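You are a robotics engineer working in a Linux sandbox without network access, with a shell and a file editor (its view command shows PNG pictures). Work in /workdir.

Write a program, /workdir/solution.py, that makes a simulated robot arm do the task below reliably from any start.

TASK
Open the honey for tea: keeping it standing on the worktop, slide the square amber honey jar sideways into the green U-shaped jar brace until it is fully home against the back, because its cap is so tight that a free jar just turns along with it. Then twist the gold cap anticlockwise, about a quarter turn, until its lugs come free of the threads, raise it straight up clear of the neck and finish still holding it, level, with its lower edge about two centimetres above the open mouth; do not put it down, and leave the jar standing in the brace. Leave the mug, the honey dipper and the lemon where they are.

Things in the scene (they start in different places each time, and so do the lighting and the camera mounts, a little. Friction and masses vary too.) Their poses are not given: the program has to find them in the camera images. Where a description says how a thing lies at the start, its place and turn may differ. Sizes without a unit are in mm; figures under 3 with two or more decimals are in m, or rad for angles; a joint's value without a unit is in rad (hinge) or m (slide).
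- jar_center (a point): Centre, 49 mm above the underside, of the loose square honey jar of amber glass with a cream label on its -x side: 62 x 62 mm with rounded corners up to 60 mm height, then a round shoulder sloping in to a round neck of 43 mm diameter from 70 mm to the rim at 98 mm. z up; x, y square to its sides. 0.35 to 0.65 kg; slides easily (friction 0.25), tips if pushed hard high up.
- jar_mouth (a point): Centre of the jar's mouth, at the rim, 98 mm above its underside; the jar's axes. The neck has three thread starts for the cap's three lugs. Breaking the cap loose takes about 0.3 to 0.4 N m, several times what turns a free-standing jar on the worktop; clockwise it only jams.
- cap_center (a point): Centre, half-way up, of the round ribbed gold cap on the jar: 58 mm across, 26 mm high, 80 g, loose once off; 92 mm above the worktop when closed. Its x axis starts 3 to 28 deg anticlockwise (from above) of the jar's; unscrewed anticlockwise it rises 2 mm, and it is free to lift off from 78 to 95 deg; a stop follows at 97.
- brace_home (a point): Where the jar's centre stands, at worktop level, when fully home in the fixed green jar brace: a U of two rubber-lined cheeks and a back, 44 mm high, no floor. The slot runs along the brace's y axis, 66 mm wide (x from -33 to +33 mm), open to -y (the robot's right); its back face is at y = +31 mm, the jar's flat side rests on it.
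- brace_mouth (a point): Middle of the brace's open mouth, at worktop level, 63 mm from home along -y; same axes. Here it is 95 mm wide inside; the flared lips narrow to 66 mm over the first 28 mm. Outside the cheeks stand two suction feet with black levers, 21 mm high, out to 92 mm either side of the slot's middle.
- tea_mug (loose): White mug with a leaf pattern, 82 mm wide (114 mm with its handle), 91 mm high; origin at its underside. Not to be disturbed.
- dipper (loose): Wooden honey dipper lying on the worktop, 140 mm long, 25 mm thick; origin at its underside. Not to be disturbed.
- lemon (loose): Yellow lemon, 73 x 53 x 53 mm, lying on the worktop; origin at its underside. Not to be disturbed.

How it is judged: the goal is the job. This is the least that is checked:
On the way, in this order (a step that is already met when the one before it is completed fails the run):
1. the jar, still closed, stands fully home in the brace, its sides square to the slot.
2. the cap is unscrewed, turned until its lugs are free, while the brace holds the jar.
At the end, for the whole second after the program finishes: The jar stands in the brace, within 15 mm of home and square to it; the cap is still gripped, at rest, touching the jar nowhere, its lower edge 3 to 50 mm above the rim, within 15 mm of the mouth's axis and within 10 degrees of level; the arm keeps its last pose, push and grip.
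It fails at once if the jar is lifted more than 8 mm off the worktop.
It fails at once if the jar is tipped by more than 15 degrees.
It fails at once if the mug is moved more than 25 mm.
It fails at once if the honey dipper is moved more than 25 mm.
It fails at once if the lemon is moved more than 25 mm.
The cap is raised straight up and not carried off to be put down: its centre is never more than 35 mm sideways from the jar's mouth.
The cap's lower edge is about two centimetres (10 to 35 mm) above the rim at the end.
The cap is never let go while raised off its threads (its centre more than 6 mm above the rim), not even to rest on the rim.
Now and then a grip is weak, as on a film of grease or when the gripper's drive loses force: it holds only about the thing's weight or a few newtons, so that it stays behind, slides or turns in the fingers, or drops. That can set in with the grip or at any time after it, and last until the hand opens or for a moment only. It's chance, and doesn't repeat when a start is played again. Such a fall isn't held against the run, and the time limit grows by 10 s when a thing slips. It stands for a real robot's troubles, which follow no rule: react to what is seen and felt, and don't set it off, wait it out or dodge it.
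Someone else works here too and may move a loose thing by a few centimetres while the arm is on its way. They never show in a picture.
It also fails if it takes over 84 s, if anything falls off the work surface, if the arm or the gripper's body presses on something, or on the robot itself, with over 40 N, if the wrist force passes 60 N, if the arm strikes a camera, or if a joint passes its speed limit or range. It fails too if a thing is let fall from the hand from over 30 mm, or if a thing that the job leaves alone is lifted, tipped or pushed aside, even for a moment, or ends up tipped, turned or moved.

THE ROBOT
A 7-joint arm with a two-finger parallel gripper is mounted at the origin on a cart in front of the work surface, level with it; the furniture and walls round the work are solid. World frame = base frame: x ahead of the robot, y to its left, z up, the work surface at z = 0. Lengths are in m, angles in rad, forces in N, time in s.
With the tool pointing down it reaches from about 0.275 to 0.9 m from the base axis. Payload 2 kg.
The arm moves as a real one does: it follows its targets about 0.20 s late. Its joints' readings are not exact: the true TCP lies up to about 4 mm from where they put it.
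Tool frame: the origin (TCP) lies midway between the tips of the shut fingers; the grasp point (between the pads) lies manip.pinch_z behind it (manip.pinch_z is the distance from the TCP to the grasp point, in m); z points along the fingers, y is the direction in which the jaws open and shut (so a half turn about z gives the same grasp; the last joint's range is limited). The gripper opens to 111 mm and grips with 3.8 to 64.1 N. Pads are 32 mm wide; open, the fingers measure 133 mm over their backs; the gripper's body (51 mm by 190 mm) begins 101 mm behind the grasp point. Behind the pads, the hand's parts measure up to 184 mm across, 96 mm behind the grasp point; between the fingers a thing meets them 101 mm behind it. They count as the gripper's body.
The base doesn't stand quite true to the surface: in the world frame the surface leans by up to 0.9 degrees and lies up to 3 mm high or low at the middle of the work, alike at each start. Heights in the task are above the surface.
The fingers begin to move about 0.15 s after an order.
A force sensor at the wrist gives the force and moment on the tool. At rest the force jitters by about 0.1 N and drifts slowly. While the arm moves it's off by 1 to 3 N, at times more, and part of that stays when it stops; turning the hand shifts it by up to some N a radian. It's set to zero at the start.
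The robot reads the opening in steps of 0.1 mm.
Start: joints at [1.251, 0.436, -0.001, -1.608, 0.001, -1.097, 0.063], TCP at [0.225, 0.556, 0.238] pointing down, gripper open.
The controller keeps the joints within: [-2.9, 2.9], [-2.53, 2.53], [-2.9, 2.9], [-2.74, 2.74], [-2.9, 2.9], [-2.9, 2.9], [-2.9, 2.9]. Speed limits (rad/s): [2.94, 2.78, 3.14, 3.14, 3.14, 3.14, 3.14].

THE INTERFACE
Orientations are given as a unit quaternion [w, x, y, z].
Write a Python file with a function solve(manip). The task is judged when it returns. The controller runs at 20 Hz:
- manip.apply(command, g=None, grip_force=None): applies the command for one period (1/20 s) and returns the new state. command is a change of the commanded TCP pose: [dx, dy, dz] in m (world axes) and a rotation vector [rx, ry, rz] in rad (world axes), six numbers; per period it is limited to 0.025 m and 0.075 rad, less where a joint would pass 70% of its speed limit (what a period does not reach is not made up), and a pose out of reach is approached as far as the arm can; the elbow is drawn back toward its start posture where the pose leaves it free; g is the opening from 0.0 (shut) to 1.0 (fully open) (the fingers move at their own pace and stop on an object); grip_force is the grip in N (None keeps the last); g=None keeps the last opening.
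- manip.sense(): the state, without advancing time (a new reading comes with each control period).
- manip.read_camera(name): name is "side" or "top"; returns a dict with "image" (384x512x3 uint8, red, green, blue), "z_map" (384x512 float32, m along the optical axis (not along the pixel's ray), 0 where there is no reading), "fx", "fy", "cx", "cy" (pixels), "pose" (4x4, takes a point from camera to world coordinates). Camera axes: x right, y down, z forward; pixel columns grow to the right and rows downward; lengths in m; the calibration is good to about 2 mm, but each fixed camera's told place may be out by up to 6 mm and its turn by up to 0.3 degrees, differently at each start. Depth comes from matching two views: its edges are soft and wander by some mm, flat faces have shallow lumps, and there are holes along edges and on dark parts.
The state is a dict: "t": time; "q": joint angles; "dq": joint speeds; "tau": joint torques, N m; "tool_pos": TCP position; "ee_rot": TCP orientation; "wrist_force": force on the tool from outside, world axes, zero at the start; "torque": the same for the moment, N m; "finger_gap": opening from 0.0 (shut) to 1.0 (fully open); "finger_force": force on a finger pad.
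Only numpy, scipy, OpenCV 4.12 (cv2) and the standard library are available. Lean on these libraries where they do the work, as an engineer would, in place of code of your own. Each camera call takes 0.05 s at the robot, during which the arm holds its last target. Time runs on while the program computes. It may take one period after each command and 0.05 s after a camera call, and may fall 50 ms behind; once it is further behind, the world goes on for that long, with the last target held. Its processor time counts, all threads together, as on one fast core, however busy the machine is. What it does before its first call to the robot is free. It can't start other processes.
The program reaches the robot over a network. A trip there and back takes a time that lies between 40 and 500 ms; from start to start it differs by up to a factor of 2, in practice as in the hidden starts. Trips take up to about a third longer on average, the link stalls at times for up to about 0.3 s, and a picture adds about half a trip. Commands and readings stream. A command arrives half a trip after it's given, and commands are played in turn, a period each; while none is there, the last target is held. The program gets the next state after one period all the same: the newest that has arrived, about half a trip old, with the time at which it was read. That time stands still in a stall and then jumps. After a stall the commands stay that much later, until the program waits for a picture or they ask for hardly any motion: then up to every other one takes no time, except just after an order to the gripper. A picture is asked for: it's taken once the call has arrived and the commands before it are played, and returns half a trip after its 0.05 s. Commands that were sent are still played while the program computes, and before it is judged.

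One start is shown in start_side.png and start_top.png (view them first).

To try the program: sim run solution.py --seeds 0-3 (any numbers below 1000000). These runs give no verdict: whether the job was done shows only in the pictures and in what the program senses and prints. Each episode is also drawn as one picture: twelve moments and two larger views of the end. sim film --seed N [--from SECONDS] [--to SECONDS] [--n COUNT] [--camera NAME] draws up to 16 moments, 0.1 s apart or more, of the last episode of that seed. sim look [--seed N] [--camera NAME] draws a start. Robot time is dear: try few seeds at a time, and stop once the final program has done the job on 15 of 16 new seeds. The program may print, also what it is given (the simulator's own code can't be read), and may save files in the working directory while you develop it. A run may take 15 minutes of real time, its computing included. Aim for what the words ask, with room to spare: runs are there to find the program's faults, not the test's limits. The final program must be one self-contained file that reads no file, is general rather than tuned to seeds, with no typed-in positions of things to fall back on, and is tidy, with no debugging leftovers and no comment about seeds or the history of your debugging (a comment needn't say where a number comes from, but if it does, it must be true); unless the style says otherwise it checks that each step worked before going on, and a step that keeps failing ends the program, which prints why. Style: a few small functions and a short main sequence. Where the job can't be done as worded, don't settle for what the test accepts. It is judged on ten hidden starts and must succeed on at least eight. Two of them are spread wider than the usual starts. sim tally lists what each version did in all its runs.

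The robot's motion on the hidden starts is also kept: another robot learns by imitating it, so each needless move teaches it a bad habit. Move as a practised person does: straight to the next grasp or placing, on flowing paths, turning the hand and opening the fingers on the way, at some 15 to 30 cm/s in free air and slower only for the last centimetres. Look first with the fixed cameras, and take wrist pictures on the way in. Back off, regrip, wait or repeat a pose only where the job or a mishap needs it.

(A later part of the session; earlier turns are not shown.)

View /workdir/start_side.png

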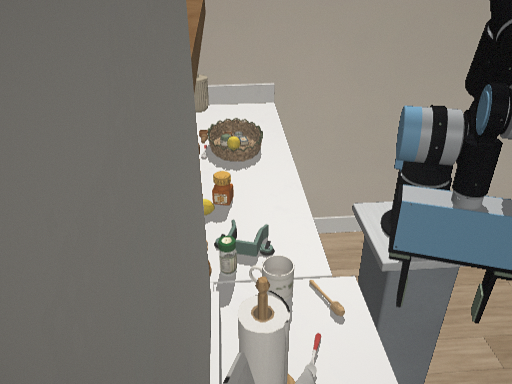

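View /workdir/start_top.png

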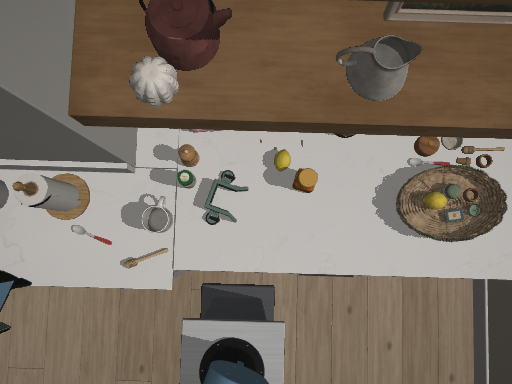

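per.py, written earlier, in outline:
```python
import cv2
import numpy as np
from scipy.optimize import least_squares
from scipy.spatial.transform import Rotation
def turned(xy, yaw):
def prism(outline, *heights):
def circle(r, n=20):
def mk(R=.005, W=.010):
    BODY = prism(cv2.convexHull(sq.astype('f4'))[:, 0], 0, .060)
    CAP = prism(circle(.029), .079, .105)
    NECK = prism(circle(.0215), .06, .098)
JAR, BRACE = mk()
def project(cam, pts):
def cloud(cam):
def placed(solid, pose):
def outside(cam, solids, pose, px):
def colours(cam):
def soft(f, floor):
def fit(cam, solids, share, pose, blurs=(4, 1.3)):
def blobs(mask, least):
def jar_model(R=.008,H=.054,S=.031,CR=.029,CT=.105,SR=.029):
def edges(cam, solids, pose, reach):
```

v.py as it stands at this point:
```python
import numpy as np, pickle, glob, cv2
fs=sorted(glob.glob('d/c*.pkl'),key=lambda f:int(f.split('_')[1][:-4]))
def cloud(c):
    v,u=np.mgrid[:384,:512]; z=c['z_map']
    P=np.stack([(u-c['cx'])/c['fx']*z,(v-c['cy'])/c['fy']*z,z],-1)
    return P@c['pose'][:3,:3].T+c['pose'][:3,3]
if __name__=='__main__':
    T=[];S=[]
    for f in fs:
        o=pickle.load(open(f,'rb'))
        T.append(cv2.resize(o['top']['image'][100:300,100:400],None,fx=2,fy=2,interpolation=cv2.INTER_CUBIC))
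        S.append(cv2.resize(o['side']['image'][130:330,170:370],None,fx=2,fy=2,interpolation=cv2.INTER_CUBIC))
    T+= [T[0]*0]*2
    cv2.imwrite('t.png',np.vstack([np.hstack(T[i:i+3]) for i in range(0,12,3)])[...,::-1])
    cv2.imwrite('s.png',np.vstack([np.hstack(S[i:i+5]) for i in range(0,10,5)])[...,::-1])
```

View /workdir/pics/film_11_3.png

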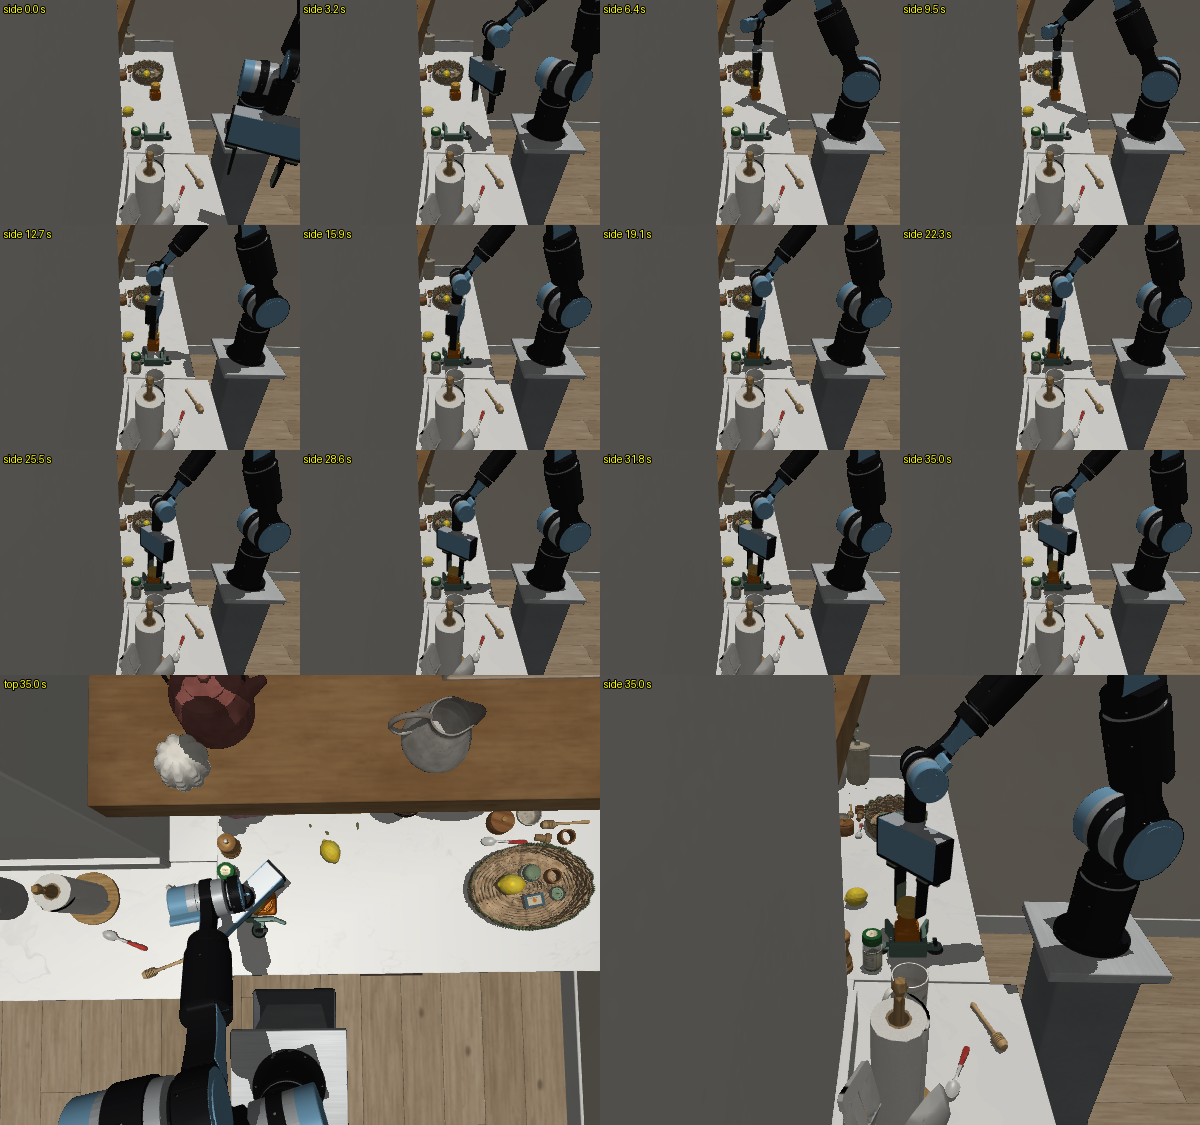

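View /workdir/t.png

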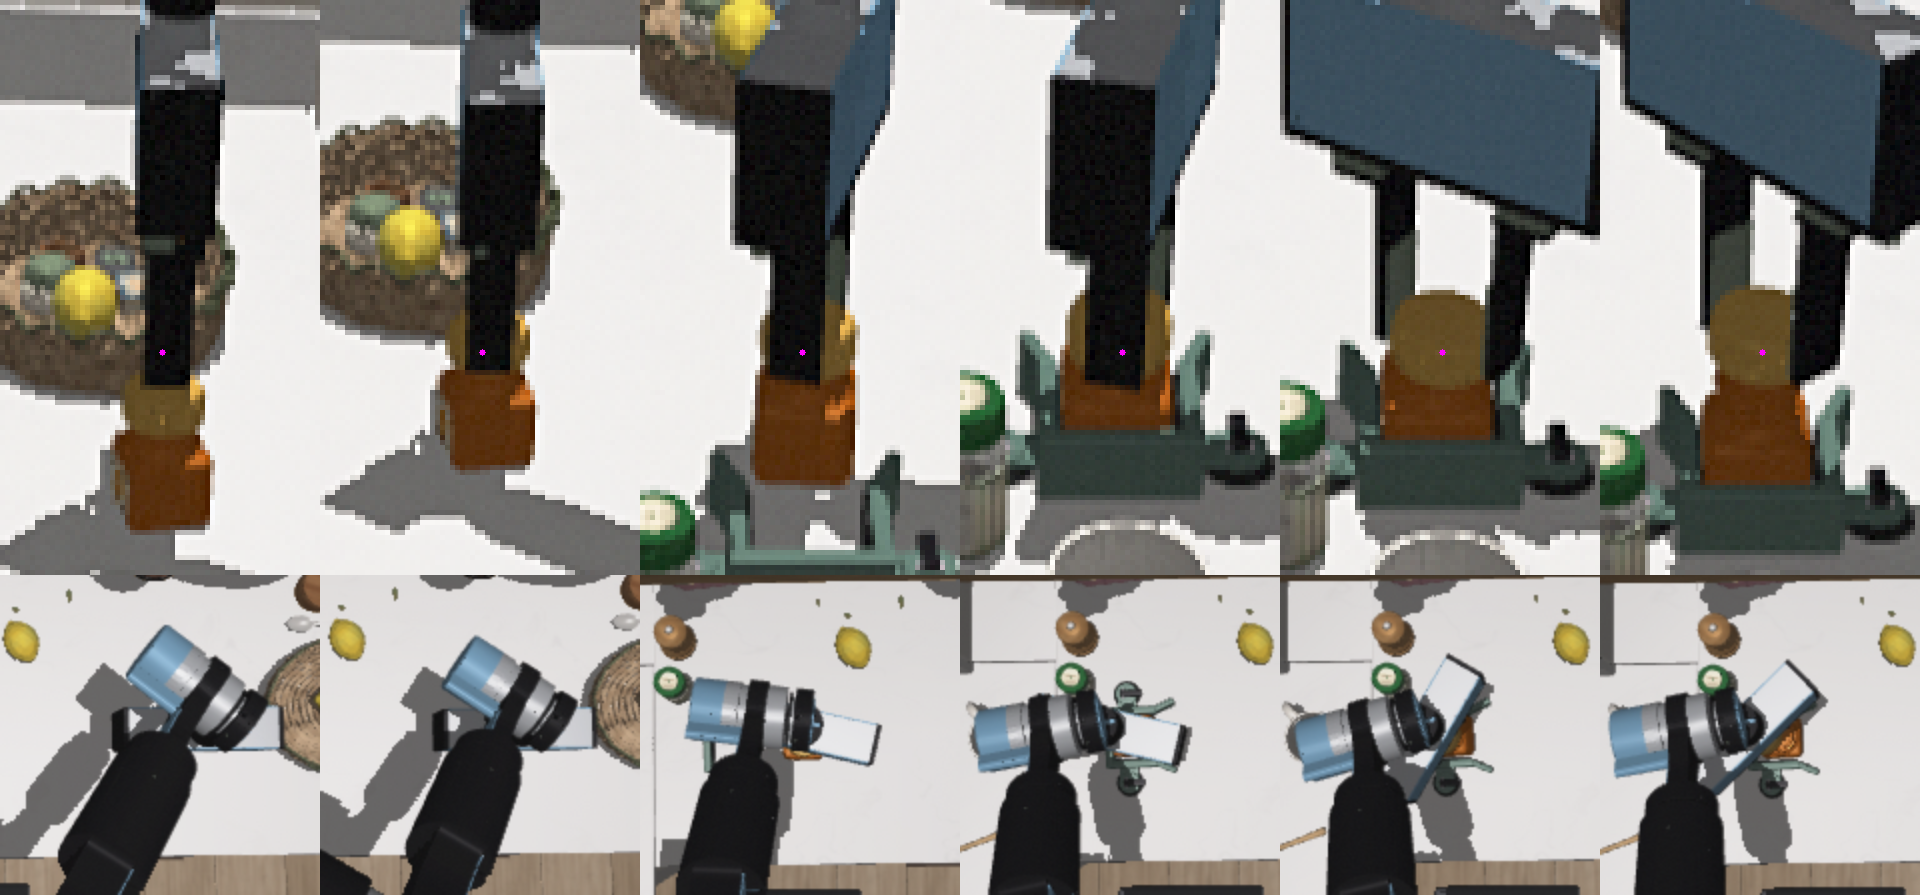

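```bash
cd /workdir; cat > pq.py <<'E'
from per import *
import pickle,glob,os
log,pics,b,j=pickle.load(open(max(glob.glob('L/ex*'),key=os.path.getmtime),'rb'))
print([(round(r[9]*57.3,1),round(r[15],2)) for r in log if r[0]=='twist'])
print([round(r[15],2) for r in log if 17.5<r[1]<22.8])
for n,c,s in pics[3:9]:
    if n=='top':
        P=cloud(c);im=c['image'].astype(int);m=(im[...,2]-im[...,0]>25)&(c['z_map']>0)&(P[...,2]>.3)&(np.linalg.norm(P[...,:2]-s['tool_pos'][:2],axis=2)<.2)
        m=cv2.erode(m.astype('u1'),np.ones((3,3)))>0
        print(s['tool_pos'].round(3),s['q'].round(2),np.percentile(P[m]-s['tool_pos'],[0,2,50,98,100],axis=0).round(3))
from v import fs
for f in fs[:5]:
    o=pickle.load(open(f,'rb'));P=cloud(o['top']);r=[]
    for u in (200,300,380):
        col=P[95:135,u][o['top']['z_map'][95:135,u]>0];col=col[col[:,2]>.4];r.append((col[:,0].min().round(3),col[-1,2].round(3),col[0,2].round(3)))
    print(np.array(r).ravel())
c=pickle.load(open(fs[0],'rb'))['top']
for v in range(108,128): print(v,c['image'][v,300],cloud(c)[v,300].round(3))
E
python pq.py
```

```text
[(np.float64(-13.2), np.float64(-0.08)), (np.float64(-13.2), np.float64(-0.08)), (np.float64(-13.2), np.float64(-0.08)), (np.float64(-13.2), np.float64(-0.08)), (np.float64(-13.1), np.float64(-0.13)), (np.float64(-12.7), np.float64(-0.14)), (np.float64(-12.3), np.float64(-0.13)), (np.float64(-11.5), np.float64(-0.14)), (np.float64(-10.6), np.float64(-0.13)), (np.float64(-9.8), np.float64(-0.13)), (np.float64(-8.8), np.float64(-0.13)), (np.float64(-8.4), np.float64(-0.13)), (np.float64(-7.6), np.float64(-0.13)), (np.float64(-6.6), np.float64(-0.13)), (np.float64(-5.0), np.float64(-0.13)), (np.float64(-4.0), np.float64(-0.14)), (np.float64(-3.1), np.float64(-0.14)), (np.float64(-2.1), np.float64(-0.14)), (np.float64(-1.3), np.float64(-0.14)), (np.float64(-0.1), np.float64(-0.14)), (np.float64(0.7), np.float64(-0.15)), (np.float64(1.5), np.float64(-0.15)), (np.float64(2.3), np.float64(-0.15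)), (np.float64(3.7), np.float64(-0.15)), (np.float64(4.8), np.float64(-0.16)), (np.float64(5.7), np.float64(-0.15)), (np.float64(6.8), np.float64(-0.16)), (np.float64(7.8), np.float64(-0.15)), (np.float64(8.8), np.float64(-0.16)), (np.float64(9.7), np.float64(-0.16)), (np.float64(10.8), np.float64(-0.15)), (np.float64(11.8), np.float64(-0.15)), (np.float64(13.0), np.float64(-0.16)), (np.float64(13.8), np.float64(-0.14)), (np.float64(14.8), np.float64(-0.15)), (np.float64(15.5), np.float64(-0.15)), (np.float64(16.8), np.float64(-0.15)), (np.float64(18.0), np.float64(-0.15)), (np.float64(18.8), np.float64(-0.17)), (np.float64(19.8), np.float64(-0.16)), (np.float64(20.5), np.float64(-0.17)), (np.float64(21.8), np.float64(-0.16)), (np.float64(22.8), np.float64(-0.17)), (np.float64(23.6), np.float64(-0.17)), (np.float64(24.8), np.float64(-0.16)), (np.float64(25.8), np.float64(-0.16)), (np.float64(26.8), np.float64(-0.16)), (np.float64(27.6), np.float64(-0.16)), (np.float64(28.8), np.float64(-0.16)), (np.float64(29.8), np.float64(-0.17)), (np.float64(30.8), np.float64(-0.17)), (np.float64(31.5), np.float64(-0.17)), (np.float64(32.3), np.float64(-0.16)), (np.float64(33.6), np.float64(-0.16)), (np.float64(34.5), np.float64(-0.16)), (np.float64(35.6), np.float64(-0.17)), (np.float64(36.5), np.float64(-0.16)), (np.float64(37.3), np.float64(-0.16)), (np.float64(38.5), np.float64(-0.16)), (np.float64(39.5), np.float64(-0.16)), (np.float64(40.8), np.float64(-0.15)), (np.float64(41.8), np.float64(-0.16)), (np.float64(42.5), np.float64(-0.16)), (np.float64(43.6), np.float64(-0.16)), (np.float64(44.8), np.float64(-0.16)), (np.float64(46.0), np.float64(-0.15)), (np.float64(46.3), np.float64(-0.14)), (np.float64(47.8), np.float64(-0.16)), (np.float64(48.6), np.float64(-0.22)), (np.float64(49.8), np.float64(-0.31)), (np.float64(50.6), np.float64(-0.37)), (np.float64(51.7), np.float64(-0.49)), (np.float64(52.6), np.float64(-0.65))]
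[np.float64(-0.02), np.float64(-0.02), np.float64(-0.02), np.float64(-0.02), np.float64(-0.02), np.float64(-0.02), np.float64(-0.02), np.float64(-0.0), np.float64(0.0), np.float64(0.01), np.float64(0.01), np.float64(0.01), np.float64(0.01), np.float64(0.01), np.float64(0.0), np.float64(0.01), np.float64(0.01), np.float64(0.01), np.float64(0.0), np.float64(0.01), np.float64(0.01), np.float64(0.0), np.float64(0.01), np.float64(0.01), np.float64(0.0), np.float64(0.0), np.float64(0.0), np.float64(-0.0), np.float64(-0.01), np.float64(-0.02), np.float64(-0.02), np.float64(-0.03), np.float64(-0.03), np.float64(-0.03), np.float64(-0.04), np.float64(-0.03), np.float64(-0.03), np.float64(-0.04), np.float64(-0.04), np.float64(-0.04), np.float64(-0.03), np.float64(-0.04), np.float64(-0.04), np.float64(-0.05), np.float64(-0.04), np.float64(-0.04), np.float64(-0.04), np.float64(-0.05), np.float64(-0.04), np.float64(-0.04), np.float64(-0.06), np.float64(-0.05), np.float64(-0.04), np.float64(-0.05), np.float64(-0.04), np.float64(-0.05), np.float64(-0.06), np.float64(-0.05), np.float64(-0.05), np.float64(-0.05), np.float64(-0.06), np.float64(-0.05), np.float64(-0.05), np.float64(-0.05), np.float64(-0.05), np.float64(-0.05), np.float64(-0.04), np.float64(-0.06), np.float64(-0.05), np.float64(-0.06), np.float64(-0.06), np.float64(-0.06), np.float64(-0.06), np.float64(-0.06), np.float64(-0.05), np.float64(-0.06), np.float64(-0.06), np.float64(-0.05), np.float64(-0.06), np.float64(-0.07), np.float64(-0.06), np.float64(-0.06), np.float64(-0.07), np.float64(-0.06), np.float64(-0.07), np.float64(-0.07), np.float64(-0.07), np.float64(-0.07), np.float64(-0.07), np.float64(-0.06), np.float64(-0.08), np.float64(-0.07), np.float64(-0.08), np.float64(-0.07), np.float64(-0.08), np.float64(-0.08)]
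[ 0.482 -0.322  0.131] [-0.36  0.58 -0.24 -1.72  0.17 -0.87 -0.67] [[0.004 0.052 0.337]
 [0.013 0.059 0.379]
 [0.055 0.081 0.393]
 [0.085 0.103 0.4  ]
 [0.09  0.108 0.416]]
[ 0.482 -0.322  0.082] [-0.45  0.61 -0.1  -1.78  0.08 -0.75 -0.59] [[0.002 0.056 0.359]
 [0.01  0.063 0.379]
 [0.047 0.084 0.394]
 [0.075 0.108 0.403]
 [0.078 0.112 0.414]]
[ 0.497 -0.045  0.082] [ 0.09  0.51 -0.14 -1.98  0.11 -0.65  0.11] [[-0.024  0.065  0.359]
 [-0.02   0.067  0.378]
 [ 0.004  0.095  0.393]
 [ 0.034  0.111  0.402]
 [ 0.038  0.113  0.406]]
[0.648 0.462 0.536 0.655 0.448 0.539 0.646 0.418 0.537]
[0.642 0.427 0.539 0.641 0.485 0.538 0.641 0.453 0.535]
[0.639 0.429 0.531 0.641 0.454 0.534 0.637 0.462 0.531]
[0.647 0.463 0.542 0.647 0.442 0.54  0.643 0.435 0.542]
[0.646 0.447 0.542 0.649 0.404 0.543 0.647 0.478 0.54 ]
108 [108  81  56] [ 0.66  -0.13   0.538]
109 [106  80  56] [ 0.658 -0.13   0.538]
110 [108  81  56] [ 0.657 -0.131  0.534]
111 [109  83  57] [ 0.656 -0.131  0.531]
112 [110  84  58] [ 0.656 -0.132  0.525]
113 [100  77  53] [ 0.655 -0.132  0.519]
114 [63 50 36] [ 0.655 -0.133  0.513]
115 [64 52 38] [ 0.655 -0.134  0.505]
116 [63 51 37] [ 0.655 -0.135  0.495]
117 [63 51 36] [ 0.425 -0.032  1.395]
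118 [64 52 37] [ 0.425 -0.032  1.395]
119 [66 52 38] [ 0.425 -0.032  1.395]
120 [66 52 39] [ 0.425 -0.032  1.395]
121 [68 55 40] [ 0.656 -0.14   0.448]
122 [69 55 41] [ 0.425 -0.032  1.395]
123 [68 55 40] [ 0.425 -0.032  1.395]
124 [116 100  80] [ 0.425 -0.032  1.395]
125 [199 196 192] [ 0.425 -0.032  1.395]
126 [201 198 194] [ 0.425 -0.032  1.395]
127 [201 198 194] [ 0.738 -0.187  0.037]
```

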